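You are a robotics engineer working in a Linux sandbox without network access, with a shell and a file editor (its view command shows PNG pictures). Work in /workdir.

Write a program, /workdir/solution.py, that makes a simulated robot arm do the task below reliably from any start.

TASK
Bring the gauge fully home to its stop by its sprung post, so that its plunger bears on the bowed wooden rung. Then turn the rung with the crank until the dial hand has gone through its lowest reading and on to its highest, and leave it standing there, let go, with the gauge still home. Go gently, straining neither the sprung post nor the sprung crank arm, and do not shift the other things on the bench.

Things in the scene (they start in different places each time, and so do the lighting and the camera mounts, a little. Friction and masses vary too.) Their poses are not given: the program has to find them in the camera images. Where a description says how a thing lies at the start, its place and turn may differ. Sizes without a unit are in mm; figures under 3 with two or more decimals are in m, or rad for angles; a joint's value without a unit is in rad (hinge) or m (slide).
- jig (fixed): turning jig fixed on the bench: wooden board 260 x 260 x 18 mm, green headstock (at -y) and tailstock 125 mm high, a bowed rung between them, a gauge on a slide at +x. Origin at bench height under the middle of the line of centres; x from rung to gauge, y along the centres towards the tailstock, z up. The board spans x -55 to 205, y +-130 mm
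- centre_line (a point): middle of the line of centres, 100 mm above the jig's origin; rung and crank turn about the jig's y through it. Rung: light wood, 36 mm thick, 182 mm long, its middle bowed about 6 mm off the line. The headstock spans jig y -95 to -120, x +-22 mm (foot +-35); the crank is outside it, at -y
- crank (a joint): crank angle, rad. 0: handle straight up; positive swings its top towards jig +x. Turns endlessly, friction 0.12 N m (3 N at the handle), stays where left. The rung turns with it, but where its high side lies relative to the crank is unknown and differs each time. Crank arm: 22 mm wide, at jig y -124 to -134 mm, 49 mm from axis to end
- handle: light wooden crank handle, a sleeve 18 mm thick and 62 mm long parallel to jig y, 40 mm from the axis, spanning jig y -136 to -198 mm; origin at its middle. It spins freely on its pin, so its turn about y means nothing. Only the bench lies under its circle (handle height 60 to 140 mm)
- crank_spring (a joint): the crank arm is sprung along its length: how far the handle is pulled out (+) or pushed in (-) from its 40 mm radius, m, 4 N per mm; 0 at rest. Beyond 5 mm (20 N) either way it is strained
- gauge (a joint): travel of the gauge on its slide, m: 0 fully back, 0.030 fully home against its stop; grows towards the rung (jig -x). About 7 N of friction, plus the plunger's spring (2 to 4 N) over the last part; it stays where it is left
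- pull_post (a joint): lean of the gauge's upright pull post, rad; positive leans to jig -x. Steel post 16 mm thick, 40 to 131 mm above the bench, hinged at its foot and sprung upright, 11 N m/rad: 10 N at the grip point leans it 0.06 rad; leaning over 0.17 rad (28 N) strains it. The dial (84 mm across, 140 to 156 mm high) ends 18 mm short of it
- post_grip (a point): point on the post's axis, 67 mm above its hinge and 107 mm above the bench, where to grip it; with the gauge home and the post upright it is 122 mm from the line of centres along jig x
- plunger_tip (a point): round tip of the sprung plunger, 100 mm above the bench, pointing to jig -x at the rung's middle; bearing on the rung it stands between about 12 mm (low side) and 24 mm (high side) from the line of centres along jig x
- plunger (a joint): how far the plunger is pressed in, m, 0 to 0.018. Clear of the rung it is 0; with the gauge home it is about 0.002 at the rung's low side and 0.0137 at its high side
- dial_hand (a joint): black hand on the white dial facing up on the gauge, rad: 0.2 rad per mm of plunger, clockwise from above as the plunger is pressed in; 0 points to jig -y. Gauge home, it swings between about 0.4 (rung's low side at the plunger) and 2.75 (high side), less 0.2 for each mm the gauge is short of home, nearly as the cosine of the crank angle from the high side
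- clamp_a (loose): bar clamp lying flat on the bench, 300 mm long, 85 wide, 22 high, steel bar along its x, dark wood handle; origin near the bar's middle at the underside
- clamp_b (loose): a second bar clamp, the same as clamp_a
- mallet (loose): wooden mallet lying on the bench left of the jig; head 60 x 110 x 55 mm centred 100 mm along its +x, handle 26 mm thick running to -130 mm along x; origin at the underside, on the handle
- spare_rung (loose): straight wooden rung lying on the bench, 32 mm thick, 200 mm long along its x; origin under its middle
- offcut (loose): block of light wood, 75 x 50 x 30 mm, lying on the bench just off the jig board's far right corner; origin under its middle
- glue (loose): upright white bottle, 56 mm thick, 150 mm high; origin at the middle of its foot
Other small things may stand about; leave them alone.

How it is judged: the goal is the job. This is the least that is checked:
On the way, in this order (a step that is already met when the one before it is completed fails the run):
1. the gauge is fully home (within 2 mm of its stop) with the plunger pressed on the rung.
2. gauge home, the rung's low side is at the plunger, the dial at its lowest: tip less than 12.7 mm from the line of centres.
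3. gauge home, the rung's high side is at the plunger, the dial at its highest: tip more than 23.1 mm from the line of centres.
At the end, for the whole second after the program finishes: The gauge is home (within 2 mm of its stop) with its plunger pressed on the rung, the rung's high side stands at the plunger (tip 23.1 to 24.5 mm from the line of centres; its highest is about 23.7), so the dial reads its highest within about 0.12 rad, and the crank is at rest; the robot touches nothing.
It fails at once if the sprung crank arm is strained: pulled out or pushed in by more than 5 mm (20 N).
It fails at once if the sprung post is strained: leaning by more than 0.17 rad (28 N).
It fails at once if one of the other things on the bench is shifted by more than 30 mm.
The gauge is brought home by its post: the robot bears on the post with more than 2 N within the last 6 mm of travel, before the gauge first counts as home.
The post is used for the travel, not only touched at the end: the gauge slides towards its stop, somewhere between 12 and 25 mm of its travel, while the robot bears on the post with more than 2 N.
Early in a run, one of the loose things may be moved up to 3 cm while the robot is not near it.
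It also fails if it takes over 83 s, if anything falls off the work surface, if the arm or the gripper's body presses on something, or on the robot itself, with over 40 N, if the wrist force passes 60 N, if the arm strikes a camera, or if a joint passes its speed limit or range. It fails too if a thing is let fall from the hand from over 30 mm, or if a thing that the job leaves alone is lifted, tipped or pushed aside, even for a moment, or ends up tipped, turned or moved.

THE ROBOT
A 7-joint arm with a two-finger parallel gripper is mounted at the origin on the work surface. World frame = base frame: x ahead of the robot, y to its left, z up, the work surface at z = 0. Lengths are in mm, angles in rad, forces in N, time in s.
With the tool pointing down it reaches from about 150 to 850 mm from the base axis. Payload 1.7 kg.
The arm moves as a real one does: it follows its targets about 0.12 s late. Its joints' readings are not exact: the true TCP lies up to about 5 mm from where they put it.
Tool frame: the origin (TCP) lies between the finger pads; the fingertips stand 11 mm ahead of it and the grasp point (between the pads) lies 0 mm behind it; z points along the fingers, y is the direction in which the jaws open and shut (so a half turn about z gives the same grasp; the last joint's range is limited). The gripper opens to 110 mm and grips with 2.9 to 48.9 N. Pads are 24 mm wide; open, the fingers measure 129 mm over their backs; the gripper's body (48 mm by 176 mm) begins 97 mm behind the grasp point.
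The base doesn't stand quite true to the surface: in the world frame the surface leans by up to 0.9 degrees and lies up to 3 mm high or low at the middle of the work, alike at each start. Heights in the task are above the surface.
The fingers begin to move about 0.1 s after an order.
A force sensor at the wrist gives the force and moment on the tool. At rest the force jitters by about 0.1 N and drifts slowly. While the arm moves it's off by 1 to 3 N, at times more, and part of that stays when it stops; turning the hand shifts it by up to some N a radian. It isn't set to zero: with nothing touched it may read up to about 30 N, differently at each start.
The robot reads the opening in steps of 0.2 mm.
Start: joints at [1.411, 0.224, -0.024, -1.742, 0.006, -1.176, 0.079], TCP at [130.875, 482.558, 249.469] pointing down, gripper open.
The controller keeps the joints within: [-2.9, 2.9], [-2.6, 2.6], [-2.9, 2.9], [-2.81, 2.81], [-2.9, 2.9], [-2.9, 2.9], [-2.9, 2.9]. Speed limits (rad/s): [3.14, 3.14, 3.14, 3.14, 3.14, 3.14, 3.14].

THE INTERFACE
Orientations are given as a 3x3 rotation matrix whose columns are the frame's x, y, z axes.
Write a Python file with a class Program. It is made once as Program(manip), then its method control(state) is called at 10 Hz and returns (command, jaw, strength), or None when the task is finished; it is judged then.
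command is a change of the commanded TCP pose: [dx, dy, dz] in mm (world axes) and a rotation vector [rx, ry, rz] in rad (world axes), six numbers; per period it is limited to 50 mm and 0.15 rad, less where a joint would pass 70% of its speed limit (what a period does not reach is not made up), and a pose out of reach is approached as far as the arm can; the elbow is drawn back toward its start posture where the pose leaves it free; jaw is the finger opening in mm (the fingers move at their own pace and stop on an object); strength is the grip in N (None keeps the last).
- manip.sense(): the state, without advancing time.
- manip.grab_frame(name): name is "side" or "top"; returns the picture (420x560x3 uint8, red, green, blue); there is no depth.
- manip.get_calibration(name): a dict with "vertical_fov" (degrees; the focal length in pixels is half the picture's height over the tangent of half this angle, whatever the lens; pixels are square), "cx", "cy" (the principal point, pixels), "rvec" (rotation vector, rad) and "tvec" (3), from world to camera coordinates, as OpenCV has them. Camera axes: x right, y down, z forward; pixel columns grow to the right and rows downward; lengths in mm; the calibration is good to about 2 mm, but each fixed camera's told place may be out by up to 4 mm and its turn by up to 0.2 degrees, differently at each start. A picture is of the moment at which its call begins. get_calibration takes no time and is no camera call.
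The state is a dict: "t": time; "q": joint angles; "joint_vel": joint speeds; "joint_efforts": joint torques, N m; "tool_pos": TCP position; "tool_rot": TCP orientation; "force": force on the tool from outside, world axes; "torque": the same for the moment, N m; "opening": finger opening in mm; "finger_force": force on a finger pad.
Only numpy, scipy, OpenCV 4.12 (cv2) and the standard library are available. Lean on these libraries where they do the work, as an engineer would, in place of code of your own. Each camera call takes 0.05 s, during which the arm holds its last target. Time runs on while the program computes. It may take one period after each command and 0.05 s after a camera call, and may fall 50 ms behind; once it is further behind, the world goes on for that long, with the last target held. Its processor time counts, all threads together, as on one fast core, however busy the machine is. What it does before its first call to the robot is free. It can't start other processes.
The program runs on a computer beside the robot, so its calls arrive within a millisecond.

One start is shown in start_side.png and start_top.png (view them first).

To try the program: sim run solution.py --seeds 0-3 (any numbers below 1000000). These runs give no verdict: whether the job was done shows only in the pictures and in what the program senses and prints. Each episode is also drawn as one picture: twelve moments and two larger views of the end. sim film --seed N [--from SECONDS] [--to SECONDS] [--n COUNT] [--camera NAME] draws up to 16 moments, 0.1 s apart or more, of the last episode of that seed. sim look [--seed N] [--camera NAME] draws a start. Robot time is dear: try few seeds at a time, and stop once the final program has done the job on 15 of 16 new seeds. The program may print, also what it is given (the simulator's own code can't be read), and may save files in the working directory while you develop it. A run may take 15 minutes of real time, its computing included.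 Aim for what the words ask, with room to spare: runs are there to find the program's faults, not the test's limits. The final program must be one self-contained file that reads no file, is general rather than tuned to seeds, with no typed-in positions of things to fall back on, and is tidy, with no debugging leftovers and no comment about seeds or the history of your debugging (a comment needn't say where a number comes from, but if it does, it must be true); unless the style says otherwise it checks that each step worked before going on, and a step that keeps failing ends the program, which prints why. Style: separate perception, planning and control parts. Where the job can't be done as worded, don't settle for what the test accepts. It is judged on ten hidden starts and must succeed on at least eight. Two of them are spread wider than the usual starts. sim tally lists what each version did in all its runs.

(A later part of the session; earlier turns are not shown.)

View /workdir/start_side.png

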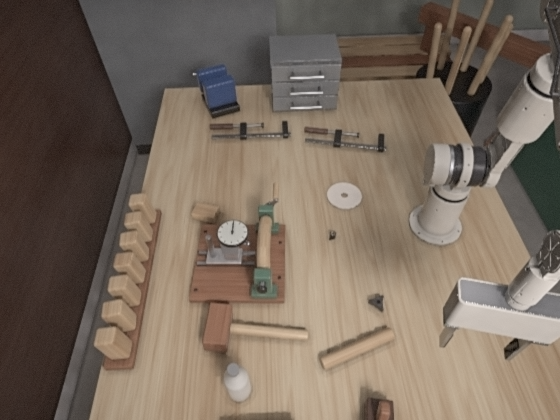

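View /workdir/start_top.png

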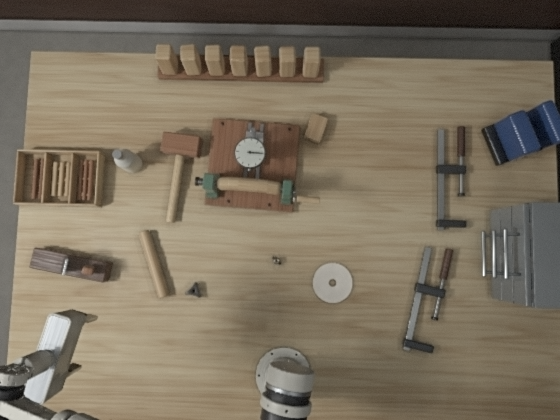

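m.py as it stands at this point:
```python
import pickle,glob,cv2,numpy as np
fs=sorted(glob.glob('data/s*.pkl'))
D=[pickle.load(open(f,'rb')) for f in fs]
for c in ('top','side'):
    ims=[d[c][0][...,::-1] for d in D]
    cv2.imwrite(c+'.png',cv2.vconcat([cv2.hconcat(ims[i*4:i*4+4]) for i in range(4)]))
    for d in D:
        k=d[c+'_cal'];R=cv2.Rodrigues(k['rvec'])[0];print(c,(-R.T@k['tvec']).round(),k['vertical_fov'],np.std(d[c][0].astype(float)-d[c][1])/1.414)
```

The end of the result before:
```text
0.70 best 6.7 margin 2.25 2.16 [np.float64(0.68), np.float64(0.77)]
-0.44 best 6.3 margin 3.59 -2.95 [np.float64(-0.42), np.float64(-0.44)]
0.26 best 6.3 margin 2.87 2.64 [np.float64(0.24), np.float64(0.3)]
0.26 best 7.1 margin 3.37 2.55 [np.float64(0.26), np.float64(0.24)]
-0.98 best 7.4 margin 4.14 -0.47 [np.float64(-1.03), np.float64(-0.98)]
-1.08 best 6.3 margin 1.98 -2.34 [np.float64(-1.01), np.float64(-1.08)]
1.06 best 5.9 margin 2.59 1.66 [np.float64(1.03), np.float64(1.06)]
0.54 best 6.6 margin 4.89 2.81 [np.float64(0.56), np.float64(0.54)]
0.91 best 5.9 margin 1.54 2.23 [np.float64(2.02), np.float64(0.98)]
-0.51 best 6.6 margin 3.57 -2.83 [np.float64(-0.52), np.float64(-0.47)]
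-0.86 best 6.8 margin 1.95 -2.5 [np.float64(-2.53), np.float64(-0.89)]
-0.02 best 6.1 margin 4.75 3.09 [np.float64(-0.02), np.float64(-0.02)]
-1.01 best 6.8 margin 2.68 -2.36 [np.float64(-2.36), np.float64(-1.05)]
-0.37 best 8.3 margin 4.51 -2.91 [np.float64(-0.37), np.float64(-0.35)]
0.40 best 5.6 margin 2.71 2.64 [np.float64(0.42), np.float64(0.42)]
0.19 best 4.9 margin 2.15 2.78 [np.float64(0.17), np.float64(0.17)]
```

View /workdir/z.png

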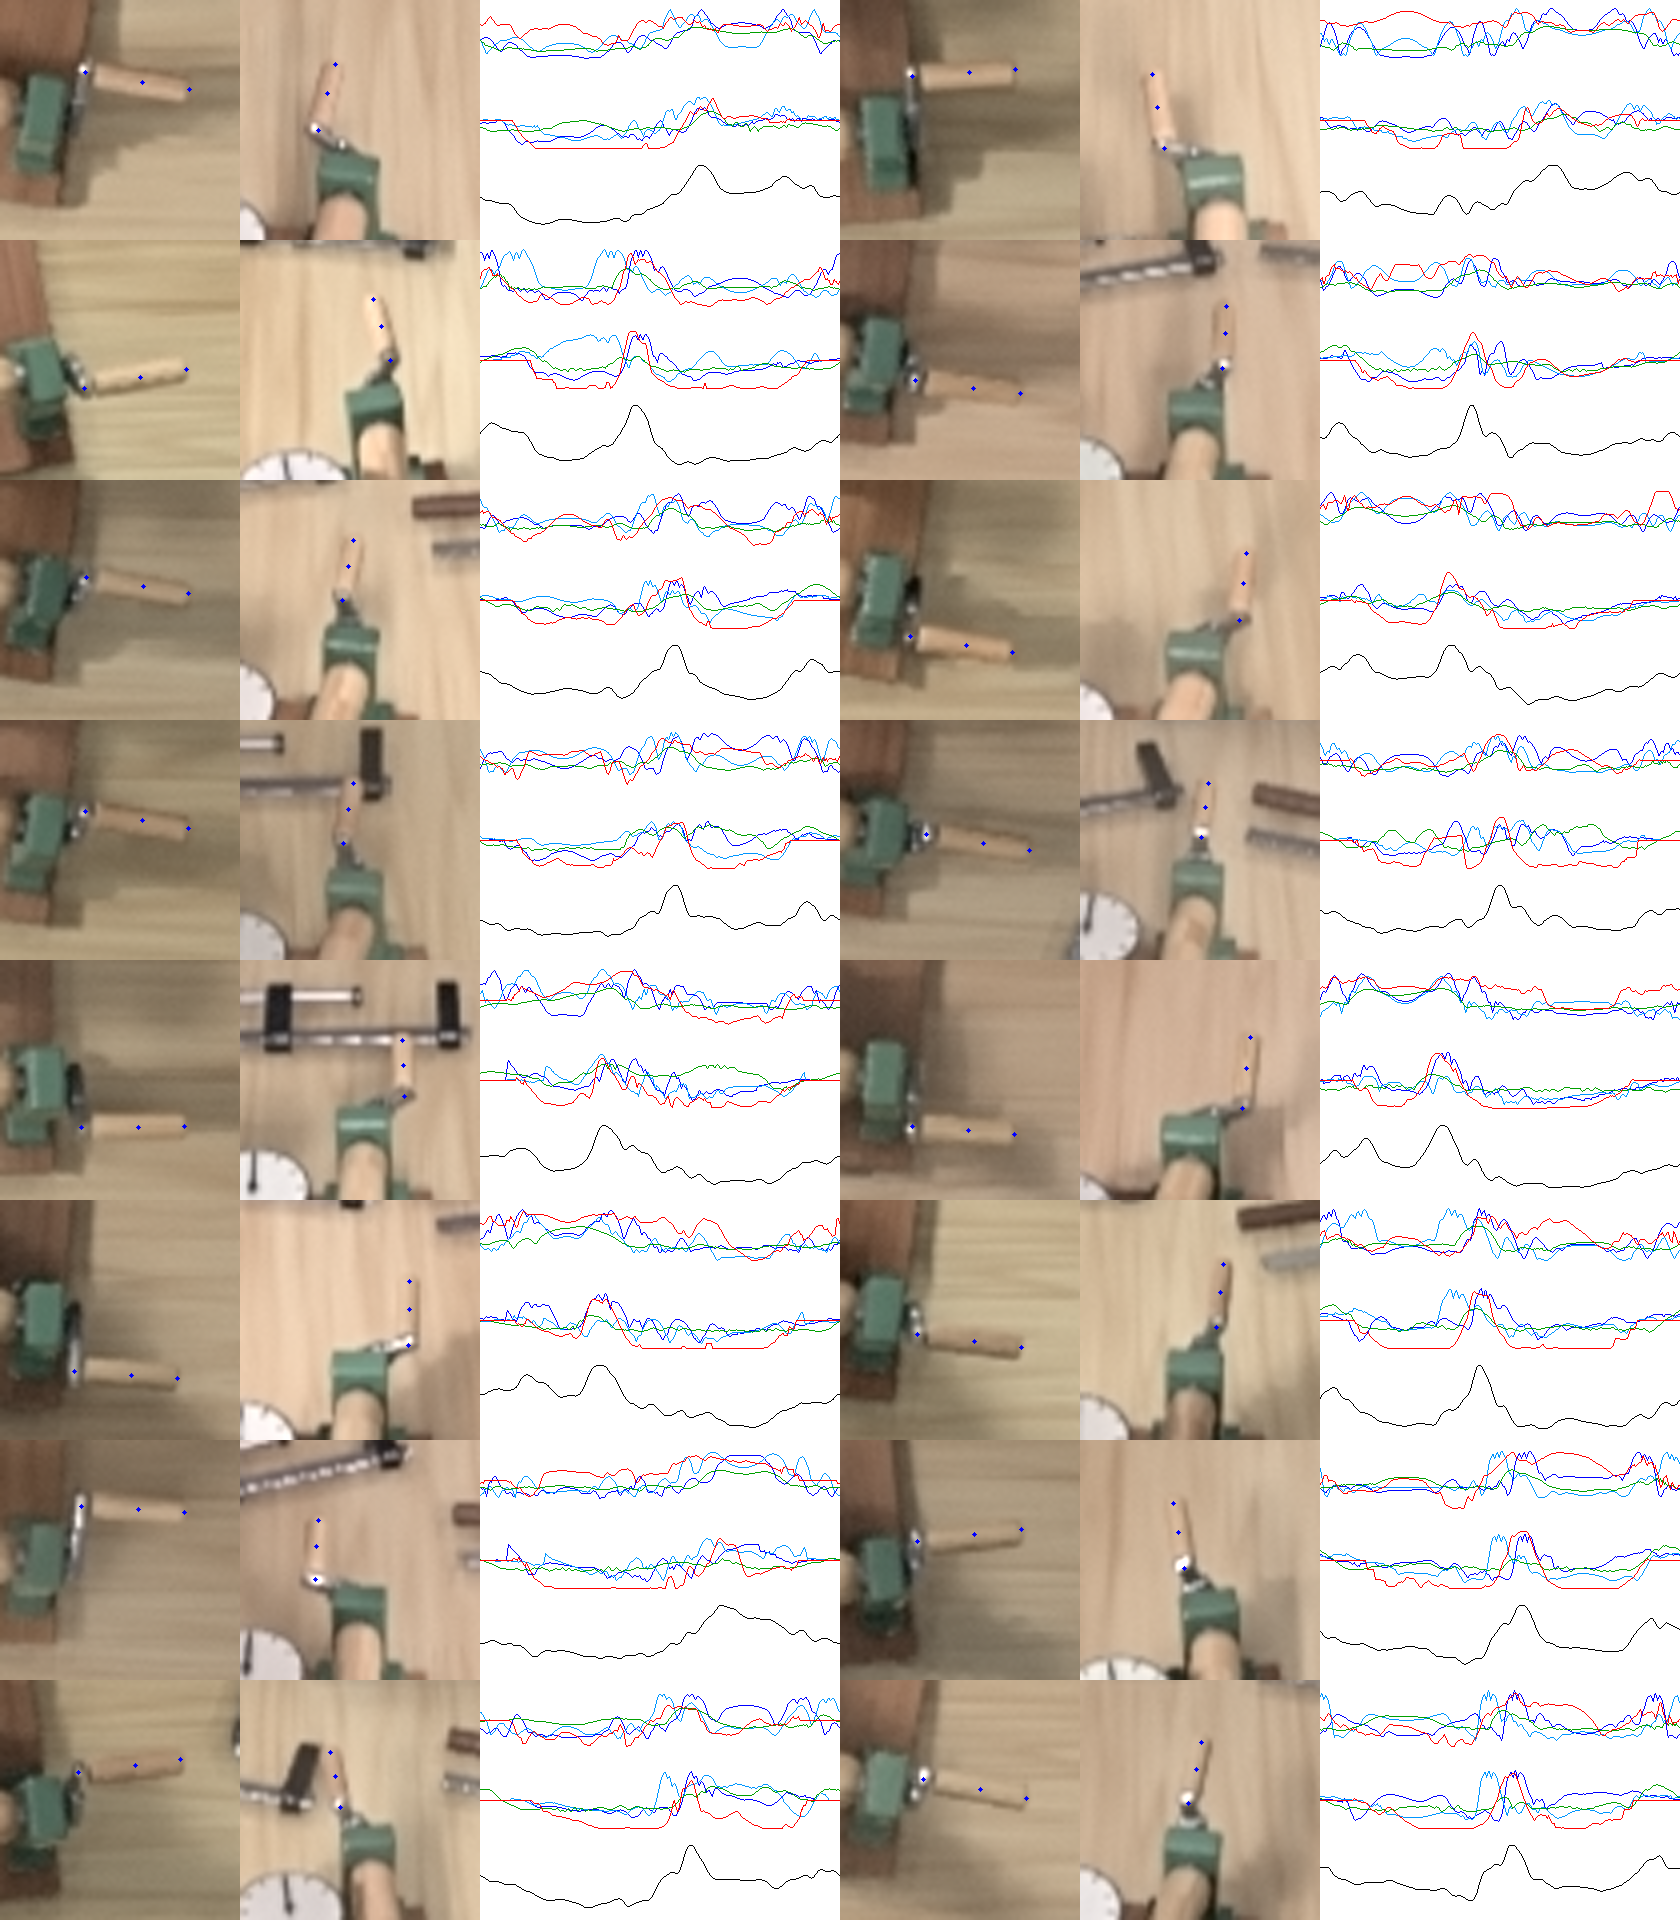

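```bash
cd /workdir; cat > solution.py <<'E'
"""Bring a dial gauge home by its post, then crank a bowed rung to its high side.

Perception fits the jig to both cameras and reads the dial, planning turns that
into tool poses and a stopping angle, and control moves the arm under force
feedback. Lengths are in mm, angles in rad, forces in N.
"""
import itertools
from dataclasses import dataclass

import cv2
import numpy as np
from scipy.ndimage import gaussian_filter1d, map_coordinates
from scipy.optimize import least_squares
from scipy.signal import find_peaks
from scipy.spatial.transform import Rotation

# The jig, in its own frame.
BOARD_X, BOARD_Y, BOARD_TOP = (-55.0, 205.0), (-130.0, 130.0), 18.0
SCREWS = np.array([[190, 100, 19], [190, -100, 19], [-40, 60, 19], [-40, -60, 19.0]])
STOCK_SPACING = 215.0
STOCK_BOXES = (((-22, 22), (-120, 120), (18, 125)), ((-35, 35), (-120, -90), (18, 30)))
AXIS_Z = 100.0
CRANK_RADIUS, CRANK_ARM_Y = 40.0, -129.0
HANDLE_RADIUS, HANDLE_Y, HANDLE_HALF_LENGTH = 9.0, -167.0, 31.0
POST_RADIUS, POST_HOME_X, POST_GRIP_Z = 8.0, 122.0, 107.0
POST_STIFFNESS = 2.45  # N per mm at the grip point
DIAL_HOME_X, DIAL_FACE_Z, DIAL_FACE_RADIUS, DIAL_HAND_Z = 54.0, 149.0, 39.5, 151.0
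DIAL_LOW, DIAL_HIGH, DIAL_PER_MM = 0.4, 2.75, 0.2

X, Y, Z = np.eye(3)
PERIOD = 0.1


class Failure(Exception):
    """A step did not work; the message says why."""


class Frame:
    """A rigid frame placed in the world."""

    def __init__(self, origin, rot):
        self.origin, self.rot = np.array(origin, float), rot

    def to_world(self, points):
        return np.asarray(points, float) @ self.rot.T + self.origin

    def to_local(self, points):
        return (np.asarray(points, float) - self.origin) @ self.rot


def spoke(angle):
    """Unit vector along the crank arm, in the jig frame."""
    return np.stack([np.sin(angle), np.zeros_like(angle), np.cos(angle)], -1)


def limit(vector, size):
    return vector * min(1.0, size / max(np.linalg.norm(vector), 1e-9))


# ---------------------------------------------------------------- perception

class Camera:
    """Pinhole camera, with a pixel shift that takes up its calibration error."""

    def __init__(self, manip, name):
        self.manip, self.name = manip, name
        cal = manip.get_calibration(name)
        self.rot = cv2.Rodrigues(np.asarray(cal["rvec"], float))[0]
        self.tvec = np.asarray(cal["tvec"], float).ravel()
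        self.focal = 210 / np.tan(np.radians(cal["vertical_fov"]) / 2)
        self.principal = np.array([cal["cx"], cal["cy"]])
        self.place = -self.rot.T @ self.tvec
        self.shift = np.zeros(2)

    def picture(self, frames=1):
        return np.mean([self.manip.grab_frame(self.name) for _ in range(frames)], 0, np.float32)

    def project(self, frame, points):
        p = frame.to_world(points) @ self.rot.T + self.tvec
        return self.focal * p[..., :2] / p[..., 2:] + self.principal + self.shift

    def back_project(self, pixel, height):
        ray = self.rot.T @ np.append((pixel - self.principal - self.shift) / self.focal, 1.0)
        return self.place + ray * (height - self.place[2]) / ray[2]


def sample(image, pixels):
    if image.ndim == 3:
        return np.stack([sample(image[..., c], pixels) for c in range(3)], -1)
    return map_coordinates(image, [pixels[..., 1], pixels[..., 0]], order=1, mode="nearest")


def circle(count):
    angle = np.linspace(0, 2 * np.pi, count, endpoint=False)
    return np.stack([np.cos(angle), np.sin(angle), np.zeros(count)], -1)


def jig_frame(pose):
    """Frame from (x, y, z, yaw, pitch, roll)."""
    return Frame(pose[:3], Rotation.from_euler("ZYX", pose[3:6]).as_matrix())


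def guess_jig(camera, image):
    """Rough pose and dial position: two green stocks with a white dial beside them."""
    red, green, blue = cv2.split(cv2.GaussianBlur(image, (0, 0), 1.0))
    mask = ((green > 1.08 * red) & (green > blue) & (green > 25)).astype(np.uint8)
    mask = cv2.morphologyEx(mask, cv2.MORPH_OPEN, np.ones((3, 3), np.uint8))
    _, _, stats, centres = cv2.connectedComponentsWithStats(mask)
    stocks = [camera.back_project(centre, AXIS_Z)
              for centre, area in zip(centres, stats[:, cv2.CC_STAT_AREA]) if 40 < area < 900]
    dials = np.array(list(itertools.product(range(45, 105, 2), range(-14, 15, 2), [DIAL_FACE_Z])))
    best_score, best = 0.15, None
    for head, tail in itertools.permutations(stocks, 2):
        line = tail - head
        if abs(np.linalg.norm(line) - STOCK_SPACING) > 35:
            continue
        pose = np.array([*(head + tail)[:2] / 2, 0, np.arctan2(-line[0], line[1]), 0, 0])
        jig = jig_frame(pose)
        inner, outer = (sample(blue, camera.project(jig, dials[:, None] + radius * circle(24)))
                        for radius in (DIAL_FACE_RADIUS - 6.5, DIAL_FACE_RADIUS + 6.5))
        scores = ((inner - outer) / (inner + outer + 1)).mean(1)
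        if scores.max() > best_score:
            dial = dials[scores.argmax()]
            pose[:3] = jig.to_world(dial[1] * Y)
            best_score, best = scores.max(), np.append(pose, dial[0])
    if best is None:
        raise Failure("the jig's green stocks and dial are not in view")
    return best


@dataclass
class Matches:
    """Model points matched to pixels, each measured along a direction in the picture."""
    points: np.ndarray
    pixels: np.ndarray
    directions: np.ndarray

    def errors(self, camera, jig, offset=0.0):
        miss = camera.project(jig, self.points + offset) - self.pixels
        return np.sum(miss * self.directions, 1)


def match_edges(camera, feature, jig, points, normals, reach):
    """Find where `feature` falls fastest along each outward normal of a level outline."""
    at = camera.project(jig, points)
    tangent = camera.project(jig, points + np.cross(Z, normals)) - at
    outward = np.stack([-tangent[:, 1], tangent[:, 0]], -1)
    outward /= np.linalg.norm(outward, axis=1, keepdims=True)
    steps = np.arange(-reach, reach + 0.01, 0.125)
    profile = sample(feature, at[:, None] + steps[:, None] * outward[:, None])
    fall = -gaussian_filter1d(profile, 6, axis=1, order=1, mode="nearest")
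    best, strength = fall.argmax(1), fall.max(1)
    good = (best > 0) & (best < len(steps) - 1) & (strength > 0.35 * np.median(strength))
    return Matches(points[good], (at + steps[best][:, None] * outward)[good], outward[good])


def match_board(camera, image, jig, reach):
    """The board's silhouette, found by its redness so that shadows don't count."""
    eye = jig.to_local(camera.place)
    points, normals = [], []
    for axis, span, other in ((0, BOARD_X, BOARD_Y), (1, BOARD_Y, BOARD_X)):
        for sign, at in zip((-1, 1), span):
            side = np.zeros((30, 3))
            side[:, axis] = at
            side[:, 1 - axis] = np.linspace(other[0] + 10, other[1] - 10, len(side))
            side[:, 2] = 0.0 if sign * (eye[axis] - at) > 0 else BOARD_TOP
            points.append(side)
            normals.append(np.tile(sign * np.eye(3)[axis], (len(side), 1)))
    points, normals = np.vstack(points), np.vstack(normals)
    bench = sample(image, camera.project(jig, points + 25 * normals))
    redness = image[..., 0] - np.median(bench[:, 0] / (bench[:, 1] + 1e-3)) * image[..., 1]
    return match_edges(camera, redness, jig, points, normals, reach)


def match_dial(camera, image, jig, dial_x, reach):
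    """The rim of the white face; the points are given for a dial at jig x = 0."""
    rim = DIAL_FACE_RADIUS * circle(48) + [dial_x, 0, DIAL_FACE_Z]
    matches = match_edges(camera, image[..., 2], jig, rim, circle(48), reach)
    matches.points = matches.points - dial_x * X
    return matches


def match_screws(camera, image, jig):
    """The dark screw heads in the board, to a tenth of a pixel."""
    level = np.log(image[..., 0] + 5)
    spots = cv2.GaussianBlur(level, (0, 0), 2.0) - cv2.GaussianBlur(level, (0, 0), 0.8)
    window = np.mgrid[-2:2.01:0.1, -2:2.01:0.1].reshape(2, -1).T
    points, pixels = [], []
    for screw, at in zip(SCREWS, camera.project(jig, SCREWS)):
        middle = np.round(at)
        patch = cv2.getRectSubPix(spots, (13, 13), tuple(middle))
        values = map_coordinates(patch, (at - middle + 6 + window).T[::-1], order=3)
        step = window[values.argmax()]
        if values.max() > 0.06 and np.linalg.norm(step) < 1.6:
            points += [screw, screw]
            pixels += [at + step, at + step]
    return Matches(np.reshape(points, (-1, 3)), np.reshape(pixels, (-1, 2)),
                   np.tile(np.eye(2), (len(points) // 2, 1)))


def fit_jig(cameras, images, guess):
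    """Refine the jig's pose, the dial's position and the cameras' shifts together."""
    def errors(params, matches):
        jig, dial_x, (board_bias, dial_bias) = jig_frame(params), params[6], params[7:9]
        parts = []
        for camera, shift, (board, dial, screws) in zip(cameras, params[9:].reshape(-1, 2), matches):
            camera.shift = shift.copy()
            parts += [board.errors(camera, jig) + board_bias,
                      dial.errors(camera, jig, dial_x * X) + dial_bias,
                      screws.errors(camera, jig)]
        return parts

    def residuals(params, matches, weights):
        robust = [weight * np.sign(e) * np.sqrt(np.log1p((e / 0.4) ** 2))
                  for weight, e in zip(itertools.cycle(weights), errors(params, matches))]
        priors = [params[2:3] / 2.5, params[4:6] / 0.008, params[9:]]
        return np.concatenate(robust + priors)

    params = np.concatenate([guess, np.zeros(2 + 2 * len(cameras))])
    scale = np.full(len(params), 0.5)
    scale[3:6] = 0.01
    for reach, weights in ((6, (1.0, 0.7, 0.0)), (3, (1.0, 0.7, 0.0)), (2, (0.3, 0.7, 3.0))):
        jig = jig_frame(params)
        matches = [(match_board(camera, image, jig, reach),
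                    match_dial(camera, image, jig, params[6], reach),
                    match_screws(camera, image, jig)) for camera, image in zip(cameras, images)]
        params = least_squares(residuals, params, args=(matches, weights),
                               x_scale=scale, ftol=1e-4, max_nfev=15).x
        misses = np.abs(np.concatenate(errors(params, matches)))
    if np.sum(misses < 0.7) < 90 * len(cameras):
        raise Failure("the jig's outline does not fit the pictures")
    return jig_frame(params), params[6]


def crank_evidence(camera, image, jig, angles):
    """For each crank angle: how much the picture shows a handle and a metal arm there.

    Whatever lies behind the stocks and the rung counts neither for nor against.
    """
    clear = np.ones(image.shape[:2], np.float32)
    for box in STOCK_BOXES:
        corners = camera.project(jig, list(itertools.product(*box)))
        cv2.fillConvexPoly(clear, cv2.convexHull(np.round(corners).astype(np.int32)), 0.0)
    colour = cv2.transform(np.log(image + 5), np.array([[1 / 3] * 3, [4, -4, 0], [0, 2, -2]]))
    spokes = spoke(angles)
    handles = CRANK_RADIUS * spokes + [0, HANDLE_Y, AXIS_Z]

    def edge(line, crossing):
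        pixels = camera.project(jig, handles[:, None, None] + line[:, None] + crossing)
        seen = sample(clear, pixels).min(2) > 0.99
        steps = np.diff(sample(colour, pixels), axis=2) * seen[..., None, None]
        steps /= np.maximum(1, np.linalg.norm(steps, axis=3, keepdims=True) / 0.2)
        strength = np.linalg.norm(steps.sum(1), axis=2).sum(1) / np.maximum(seen.sum(1), 1)
        return seen.mean(1) * np.log((strength + 0.02) / 0.08)

    view = jig.to_local(camera.place) - [0, HANDLE_Y, AXIS_Z]
    across = np.cross(Y, view) / np.hypot(view[0], view[2])
    length = np.outer(np.linspace(-27, 25, 14), Y)
    sides = sum(edge(length + sign * HANDLE_RADIUS * across, np.outer([-3, 0, 3], across))
                for sign in (-1, 1))
    end_y = -HANDLE_HALF_LENGTH - 0.9 * HANDLE_RADIUS * abs(view[1]) / np.hypot(view[0], view[2])
    end = edge(np.outer(np.linspace(-4, 4, 5), across) + end_y * Y, np.outer([-5, 0, 5], Y))

    bench = np.median(sample(colour, camera.project(jig, handles - 13 * Y)), 0)
    beyond = sample(colour, camera.project(jig, 60 * spokes + [0, CRANK_ARM_Y - 5, AXIS_Z]))
    pixels = camera.project(jig, np.stack([radius * spokes + [0, CRANK_ARM_Y + dy, AXIS_Z]
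                                           for radius in (34, 40, 45) for dy in (-2, 2)], 1))
    metal = sample(colour, pixels)
    contrast = np.minimum(np.linalg.norm(metal - bench, axis=2),
                          np.linalg.norm(metal - beyond[:, None], axis=2))
    arm = np.clip(np.log((contrast + 0.02) / 0.17), -1, 1) * (sample(clear, pixels) > 0.99)
    return sides + 0.5 * end + 1.5 * arm.mean(1)


def hand_angle(camera, image, jig, dial_x):
    """The dial's reading, or None if the face is hidden or the hand is unclear."""
    angles = np.radians(np.arange(-90, 270, 2.0))
    rays = np.stack([-np.sin(angles), -np.cos(angles), np.zeros_like(angles)], -1)
    points = rays[:, None] * np.linspace(14, 30, 9)[:, None] + [dial_x, 0, DIAL_HAND_Z]
    level = sample(image[..., 1], camera.project(jig, points))
    dark = gaussian_filter1d(1 - np.median(level, 1) / (np.median(level) + 1e-3), 1.5, mode="wrap")
    peak = dark.argmax()
    near = np.abs(angles - angles[peak]) < 0.4
    if dark[peak] < 0.2 or np.abs(dark[~near]).max() > 0.6 * dark[peak]:
        return None
    return float(np.average(angles, weights=near * np.maximum(dark - dark[peak] / 2, 0)))


class Perception:
    """What the two cameras tell about the jig, the gauge and the crank."""

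    def __init__(self, manip):
        self.cameras = [Camera(manip, "top"), Camera(manip, "side")]
        self.jig, self.dial_x = None, None

    @property
    def gauge_short(self):
        """How far the gauge was from its stop when last seen."""
        return self.dial_x - DIAL_HOME_X

    def survey(self):
        """Locate the jig and the gauge; return the likely crank angles, highest handle first."""
        images = [camera.picture(4) for camera in self.cameras]
        self.jig, self.dial_x = fit_jig(self.cameras, images, guess_jig(self.cameras[0], images[0]))
        angles = np.radians(np.arange(-200, 200.0))
        score = gaussian_filter1d(sum(crank_evidence(camera, image, self.jig, angles)
                                      for camera, image in zip(self.cameras, images)), 2)
        peaks, _ = find_peaks(score, height=max(1.5, score.max() - 1.5), distance=35)
        if not len(peaks):
            raise Failure("the crank handle is not in view")
        return sorted(angles[peaks], key=np.cos, reverse=True)

    def find_gauge(self):
        """Locate the dial along the slide again, in whichever cameras have a clear view."""
        places = DIAL_HOME_X + np.arange(-6.0, 36.0)
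        centres = np.outer(places, X) + DIAL_FACE_Z * Z
        found = []
        for camera in self.cameras:
            image = camera.picture(2)
            inner, outer = (
                sample(image[..., 2], camera.project(self.jig, centres[:, None] + radius * circle(48)))
                for radius in (DIAL_FACE_RADIUS - 3, DIAL_FACE_RADIUS + 3))
            rough = places[(inner - outer).mean(1).argmax()]
            rim = match_dial(camera, image, self.jig, rough, 2)
            if len(rim.points) < 36:
                continue
            fit = least_squares(lambda p: rim.errors(camera, self.jig, p[0] * X) + p[1],
                                [rough, 0.0], loss="cauchy", f_scale=0.3)
            if np.sum(np.abs(fit.fun) < 0.4) >= 36:
                found.append(fit.x[0])
        if not found:
            raise Failure("the dial is hidden from both cameras")
        self.dial_x = float(np.mean(found))

    def read_dial(self):
        for camera in self.cameras:
            reading = hand_angle(camera, camera.picture(), self.jig, self.dial_x)
            if reading is not None:
                return reading
        return None


# ------------------------------------------------------------------ planning

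TRAVEL_Z = 215.0   # clears the dial, the tallest thing on the way
POST_TILT = 0.2    # leans the fingers away from the dial
POST_SETBACK = 2.0
HANDLE_DEPTH = 2.0


def tool_rotation(jig, jaw_axis, pointing):
    return jig.rot @ np.column_stack([np.cross(jaw_axis, pointing), jaw_axis, pointing])


def post_grasp(jig, gauge_short):
    """Jaws across the slide, so that the post is drawn along by the pads."""
    pointing = -np.cos(POST_TILT) * Z - np.sin(POST_TILT) * X
    point = [POST_HOME_X + gauge_short + POST_SETBACK, 0, POST_GRIP_Z]
    return Frame(jig.to_world(point), tool_rotation(jig, -Y, pointing))


def handle_grasp(jig, crank_angle):
    """Straight down with the jaws across the sleeve, which spins, so the hand never turns."""
    point = CRANK_RADIUS * spoke(crank_angle) + [0, HANDLE_Y - 3, AXIS_Z - HANDLE_DEPTH]
    return Frame(jig.to_world(point), tool_rotation(jig, -X, -Z))


def above(grasp):
    return Frame([*grasp.origin[:2], TRAVEL_Z], grasp.rot)


class Runout:
    """The dial's readings against the crank's angle, and the cosine fitted to them."""

    def __init__(self):
        self.angles, self.readings = [], []
        self.mean = self.swing = self.phase = None

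    def add(self, angle, reading):
        self.angles.append(angle)
        self.readings.append(reading)
        if np.ptp(self.angles) < 2.5:
            return
        angles, readings = np.array(self.angles), np.array(self.readings)
        basis = np.column_stack([np.ones_like(angles), np.cos(angles), np.sin(angles)])
        terms = np.linalg.lstsq(basis, readings, rcond=None)[0]
        misses = np.abs(basis @ terms - readings)
        good = misses <= max(0.15, 3 * np.median(misses))
        self.mean, c, s = np.linalg.lstsq(basis[good], readings[good], rcond=None)[0]
        self.swing, self.phase = np.hypot(c, s), np.arctan2(s, c)

    def stop_angle(self):
        """The high side that follows the first low side turned through, once that is behind."""
        if self.phase is None:
            return None
        first = self.angles[0] + 0.3
        low = first + (self.phase + np.pi - first) % (2 * np.pi)
        return low + np.pi if self.angles[-1] > low + 1.0 else None


# ------------------------------------------------------------------- control

class Arm:
    """Motions of the arm and hand, as generators that yield one command per period."""

    def __init__(self, state):
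        self.state = state
        self.target = np.array(state["tool_pos"], float)
        self.bias = np.array(state["force"], float)
        self.jaw, self.strength = state["opening"], 10.0

    @property
    def position(self):
        return np.asarray(self.state["tool_pos"], float)

    @property
    def force(self):
        return self.state["force"] - self.bias

    def step(self, move=np.zeros(3), turn=np.zeros(3)):
        self.target = self.target + move
        yield np.concatenate([move, turn]), self.jaw, self.strength

    def wait(self, periods):
        for _ in range(periods):
            yield from self.step()

    def tare(self):
        yield from self.wait(2)
        forces = []
        for _ in range(3):
            yield from self.step()
            forces.append(self.state["force"])
        self.bias = np.mean(forces, 0)

    def move(self, goal, speed=350.0, guard=None):
        """Go straight to a pose, starting and ending smoothly; stop if `guard` newtons are met."""
        for _ in range(3):
            shift = goal.origin - self.position
            turn = Rotation.from_matrix(goal.rot @ self.state["tool_rot"].T).as_rotvec()
            if np.linalg.norm(shift) < 1.0 and np.linalg.norm(turn) < 0.01:
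                return
            duration = 1.5 * max(np.linalg.norm(shift) / speed, np.linalg.norm(turn) / 1.2, 0.2)
            s = np.linspace(0, 1, int(np.ceil(duration / PERIOD)) + 1)
            for share in np.diff(s * s * (3 - 2 * s)):
                yield from self.step(share * shift, share * turn)
                if guard is not None and np.linalg.norm(self.force) > guard:
                    raise Failure("the hand met something on its way")
            yield from self.wait(3)
        if np.linalg.norm(goal.origin - self.position) > 3.0:
            raise Failure("the arm cannot reach its goal")

    def give_way(self, axes, gain):
        """A small move along `axes` that eases the force along them."""
        axes = np.atleast_2d(axes)
        return limit(gain * (axes @ self.force) @ axes, 1.2)

    def grip(self, thickness, strength):
        """Close softly, letting the hand be drawn to the middle of the thing; then hold."""
        jaw_axis = self.state["tool_rot"][:, 1]
        self.strength, steady = 5.0, 0
        for _ in range(50):
            before = self.state["opening"]
            self.jaw = max(self.jaw - 2.0, thickness - 8.0)
            yield from self.step(self.give_way(jaw_axis, 0.08))
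            closed = self.state["opening"] < thickness + 2.0
            steady = steady + 1 if closed and abs(self.state["opening"] - before) < 0.3 else 0
            if steady >= 3:
                break
        if abs(self.state["opening"] - thickness) > 2.0:
            raise Failure(f"the jaws closed to {self.state['opening']:.1f} mm, not {thickness:.0f}")
        self.jaw, self.strength = 0.0, strength
        for _ in range(5):
            yield from self.step(self.give_way(jaw_axis, 0.04))

    def check_hold(self, thickness, name):
        if abs(self.state["opening"] - thickness) > 3.0:
            raise Failure(f"the {name} slipped from the jaws")

    def withdraw(self, opening):
        """Let go and rise to the travel height."""
        self.jaw = opening
        for _ in range(15):
            yield from self.step()
            if self.state["opening"] > opening - 3.0:
                break
        yield from self.move(above(Frame(self.position, self.state["tool_rot"])), 150.0)


APPROACH_OPENING = 46.0
APPROACH_GUARD = 10.0
POST_GRIP, HANDLE_GRIP = 40.0, 20.0
HOME_FORCE = 18.0       # well above the slide's drag, well below the post's limit
CRANK_SPEED = 0.07      # rad per period
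CRANK_FORCE_LIMIT = 14.0


def take_hold(arm, grasp, thickness, strength):
    arm.jaw = APPROACH_OPENING
    yield from arm.move(above(grasp))
    yield from arm.tare()
    yield from arm.move(grasp, 80.0, APPROACH_GUARD)
    yield from arm.tare()
    yield from arm.grip(thickness, strength)


def draw_post(arm, jig, gauge_short):
    """Draw the held post towards the rung until the stop bears, then let it stand upright."""
    inward, sideways = jig.rot @ -X, jig.rot[:, 1:].T
    start = arm.position
    while -arm.force @ inward < HOME_FORCE:
        drawn = (arm.position - start) @ inward
        if drawn > gauge_short + HOME_FORCE / POST_STIFFNESS + 8.0:
            break
        arm.check_hold(2 * POST_RADIUS, "post")
        pace = np.clip(0.12 * (HOME_FORCE + arm.force @ inward), 0.25, 1.0)
        yield from arm.step(pace * inward + arm.give_way(sideways, 0.03))
    yield from arm.wait(3)
    for _ in range(25):
        load = -arm.force @ inward
        if load < 3.0:
            break
        yield from arm.step(-min(0.08 * load, 1.0) * inward + arm.give_way(sideways, 0.03))


class Crank:
    """Leads the held handle round, moving the circle's centre so that the arm stays unstrained."""

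    def __init__(self, arm, jig, angle):
        self.arm, self.rot = arm, jig.rot
        self.aim = angle

    @property
    def angle(self):
        """Where the crank stands now; it trails the commanded angle."""
        radial = CRANK_RADIUS * spoke(self.aim) + (self.arm.position - self.arm.target) @ self.rot
        lag = self.aim - np.arctan2(radial[0], radial[2])
        return self.aim - ((lag + np.pi) % (2 * np.pi) - np.pi)

    def turn(self, by):
        arm = self.arm
        arm.check_hold(2 * HANDLE_RADIUS, "handle")
        if np.linalg.norm(arm.force) > CRANK_FORCE_LIMIT:
            raise Failure("the crank resists too much")
        radial = self.rot @ spoke(self.angle)
        by *= np.clip((10.0 - abs(arm.force @ radial)) / 4.0, 0.1, 1.0)
        arc = CRANK_RADIUS * self.rot @ (spoke(self.aim + by) - spoke(self.aim))
        self.aim += by
        yield from arm.step(arc + arm.give_way(radial, 0.06) + arm.give_way(self.rot @ Y, 0.03))


class Program:
    """Runs the job step by step, checking each step and trying it again if it failed."""

    def __init__(self, manip):
        self.manip = manip
        self.eyes = Perception(manip)
        self.arm = self.steps = None
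        self.crank_angles = []
        self.runout = None

    def control(self, state):
        if self.steps is None:
            self.arm = Arm(state)
            self.steps = self.run()
        self.arm.state = state
        return next(self.steps, None)

    def run(self):
        try:
            yield from self.attempt(self.survey)
            yield from self.attempt(self.home_gauge)
            yield from self.attempt(self.turn_rung)
        except Failure as failure:
            print(f"Stopped: {failure}")

    def attempt(self, step, tries=3):
        for _ in range(tries):
            try:
                return (yield from step())
            except Failure as failure:
                reason = f"{step.__name__}: {failure}"
                print(reason)
        raise Failure(f"{reason} (tried {tries} times)")

    def survey(self):
        yield from self.arm.wait(1)
        self.crank_angles = self.eyes.survey()

    def home_gauge(self):
        arm, eyes = self.arm, self.eyes
        try:
            yield from take_hold(arm, post_grasp(eyes.jig, eyes.gauge_short), 2 * POST_RADIUS, POST_GRIP)
            yield from draw_post(arm, eyes.jig, eyes.gauge_short)
        except Failure:
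            yield from arm.withdraw(APPROACH_OPENING)
            raise
        yield from arm.withdraw(APPROACH_OPENING)
        yield from arm.move(above(handle_grasp(eyes.jig, self.crank_angles[0])))
        eyes.find_gauge()
        if eyes.gauge_short > 1.5:
            raise Failure(f"the gauge is {eyes.gauge_short:.1f} mm short of home")

    def turn_rung(self):
        arm, eyes = self.arm, self.eyes
        yield from take_hold(arm, handle_grasp(eyes.jig, self.crank_angles[0]), 2 * HANDLE_RADIUS, HANDLE_GRIP)
        crank, runout = Crank(arm, eyes.jig, self.crank_angles[0]), Runout()
        self.runout = runout
        pace = 0.0
        while True:
            reading = eyes.read_dial()
            if reading is not None:
                runout.add(crank.angle, reading)
            stop = runout.stop_angle()
            left = np.inf if stop is None else stop - crank.aim
            if left < 0.005:
                break
            pace = min(pace + 0.01, CRANK_SPEED, 0.01 + 0.25 * left, left)
            yield from crank.turn(pace)
        for _ in range(4):
            yield from crank.turn(0.0)
        yield from arm.withdraw(APPROACH_OPENING)
        print(eyes.read_dial(), runout.mean, runout.swing)
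E
cat > mkdev.py <<'E'
s=open('solution.py').read()
s+='''

import pickle as _p, time as _t
_Base=Program
class Program(_Base):
    def __init__(s,m):
        s.log=[];s.frames=[];g=m.grab_frame
        class M:
            def get_calibration(_,n): return m.get_calibration(n)
            def sense(_): return m.sense()
            def grab_frame(_,n):
                f=g(n)
                if len(s.frames)<14 or len(s.log)%10==0: s.frames.append((s.arm.state['t'],n,f))
                return f
        s.m=m;super().__init__(M())
    def where(s):
        g=s.steps;n=[]
        while g is not None and g.gi_frame is not None: n.append(g.__name__);g=g.gi_yieldfrom
        return '/'.join(x for x in n if x not in('run','attempt','step'))
    def control(s,st):
        r=super().control(st)
        s.log.append(dict(st,bias=s.arm.bias,target=s.arm.target,where=s.where(),cmd=r,dial_x=s.eyes.dial_x,ang=list(s.crank_angles)))
        if r is None or len(s.log)%25==0:
            if r is None:
                s.end={c:[s.m.grab_frame(c) for _ in range(4)] for c in('top','side')}
            if not hasattr(s,'id'): s.id='%d'%(_t.time()*1000%1e9)
            ro=s.runout;j=s.eyes.jig
            _p.dump(dict(log=s.log,frames=s.frames if r is None else s.frames[:8],end=getattr(s,'end',None),jig=j and (j.origin,j.rot),shift=[c.shift for c in s.eyes.cameras],cal={c:s.m.get_calibration(c) for c in('top','side')},ro=ro and vars(ro)),open('/workdir/logs/%s.pkl'%s.id,'wb'))
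            if r is None: print('log',s.id)
        return r
'''
open('dev.py','w').write(s)
E
cat > t4.py <<'E'
from solution import *
import pickle,glob,time
class M:
    def __init__(s,d):s.d=d;s.i=0
    def get_calibration(s,n):return s.d[n+'_cal']
    def grab_frame(s,n):s.i+=1;return s.d[n][s.i%4]
if __name__=='__main__':
  for f in sorted(glob.glob('data/s*.pkl')):
    e=Perception(M(pickle.load(open(f,'rb'))));t=time.process_time();a=e.survey();t=time.process_time()-t;x=e.dial_x;e.find_gauge()
    print(e.jig.origin.round(1),np.round([x,e.dial_x],1),np.round(a,2),[round(hand_angle(c,c.picture(),e.jig,e.dial_x),3) for c in e.cameras],round(t,2))
E
mkdir -p logs; OMP_NUM_THREADS=1 python3 t4.py; python3 -c "import matplotlib" 
```

```text
[529.   67.7   1.9] [77.2 77.1] [0.7] [-0.023, -0.041] 0.43
[512.7   7.5   1.3] [77.2 77.2] [-0.44] [0.024, 0.016] 0.36
[496.1 -13.5   3.1] [82.6 82.6] [0.26] [-0.005, -0.017] 0.41
[539.1 -45.2   1.6] [75.9 75.9] [0.26] [-0.007, -0.034] 0.42
[536.7 -81.8   4. ] [79.7 79.7] [-0.98] [-0.002, -0.012] 0.41
[476.1  37.7   0.8] [80.6 80.6] [-1.08] [0.001, -0.024] 0.44
[495.7 -57.1   2.5] [77.4 77.4] [1.06] [-0.033, -0.033] 0.46
[ 439.7 -110.     2.1] [75.3 75.3] [0.54] [-0.008, -0.011] 0.43
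[505.6 166.1   2.8] [79.5 79.4] [0.91 2.23] [-0.013, -0.018] 0.31
[499.8 -18.7   3.1] [84.2 84.3] [-0.51] [-0.001, -0.032] 0.44
[496.4  64.5   2.3] [84.1 84. ] [-0.86] [0.005, -0.035] 0.46
[ 462.8 -123.8    2. ] [76.6 76.8] [-0.02] [0.015, -0.015] 0.46
[549.6 128.    1.2] [78.4 78.4] [-1.01] [-0.007, -0.024] 0.48
[470.1  32.2   2.6] [77.7 77.6] [-0.37] [0.014, -0.01] 0.45
[504.3  53.3   2.2] [77.3 77.3] [0.4] [0.001, -0.002] 0.5
[474.3  11.8   0.8] [78. 78.] [0.19] [-0.014, -0.012] 0.48
Traceback (most recent call last):
  File "<string>", line 1, in <module>
    import matplotlib
ModuleNotFoundError: No module named 'matplotlib'
```

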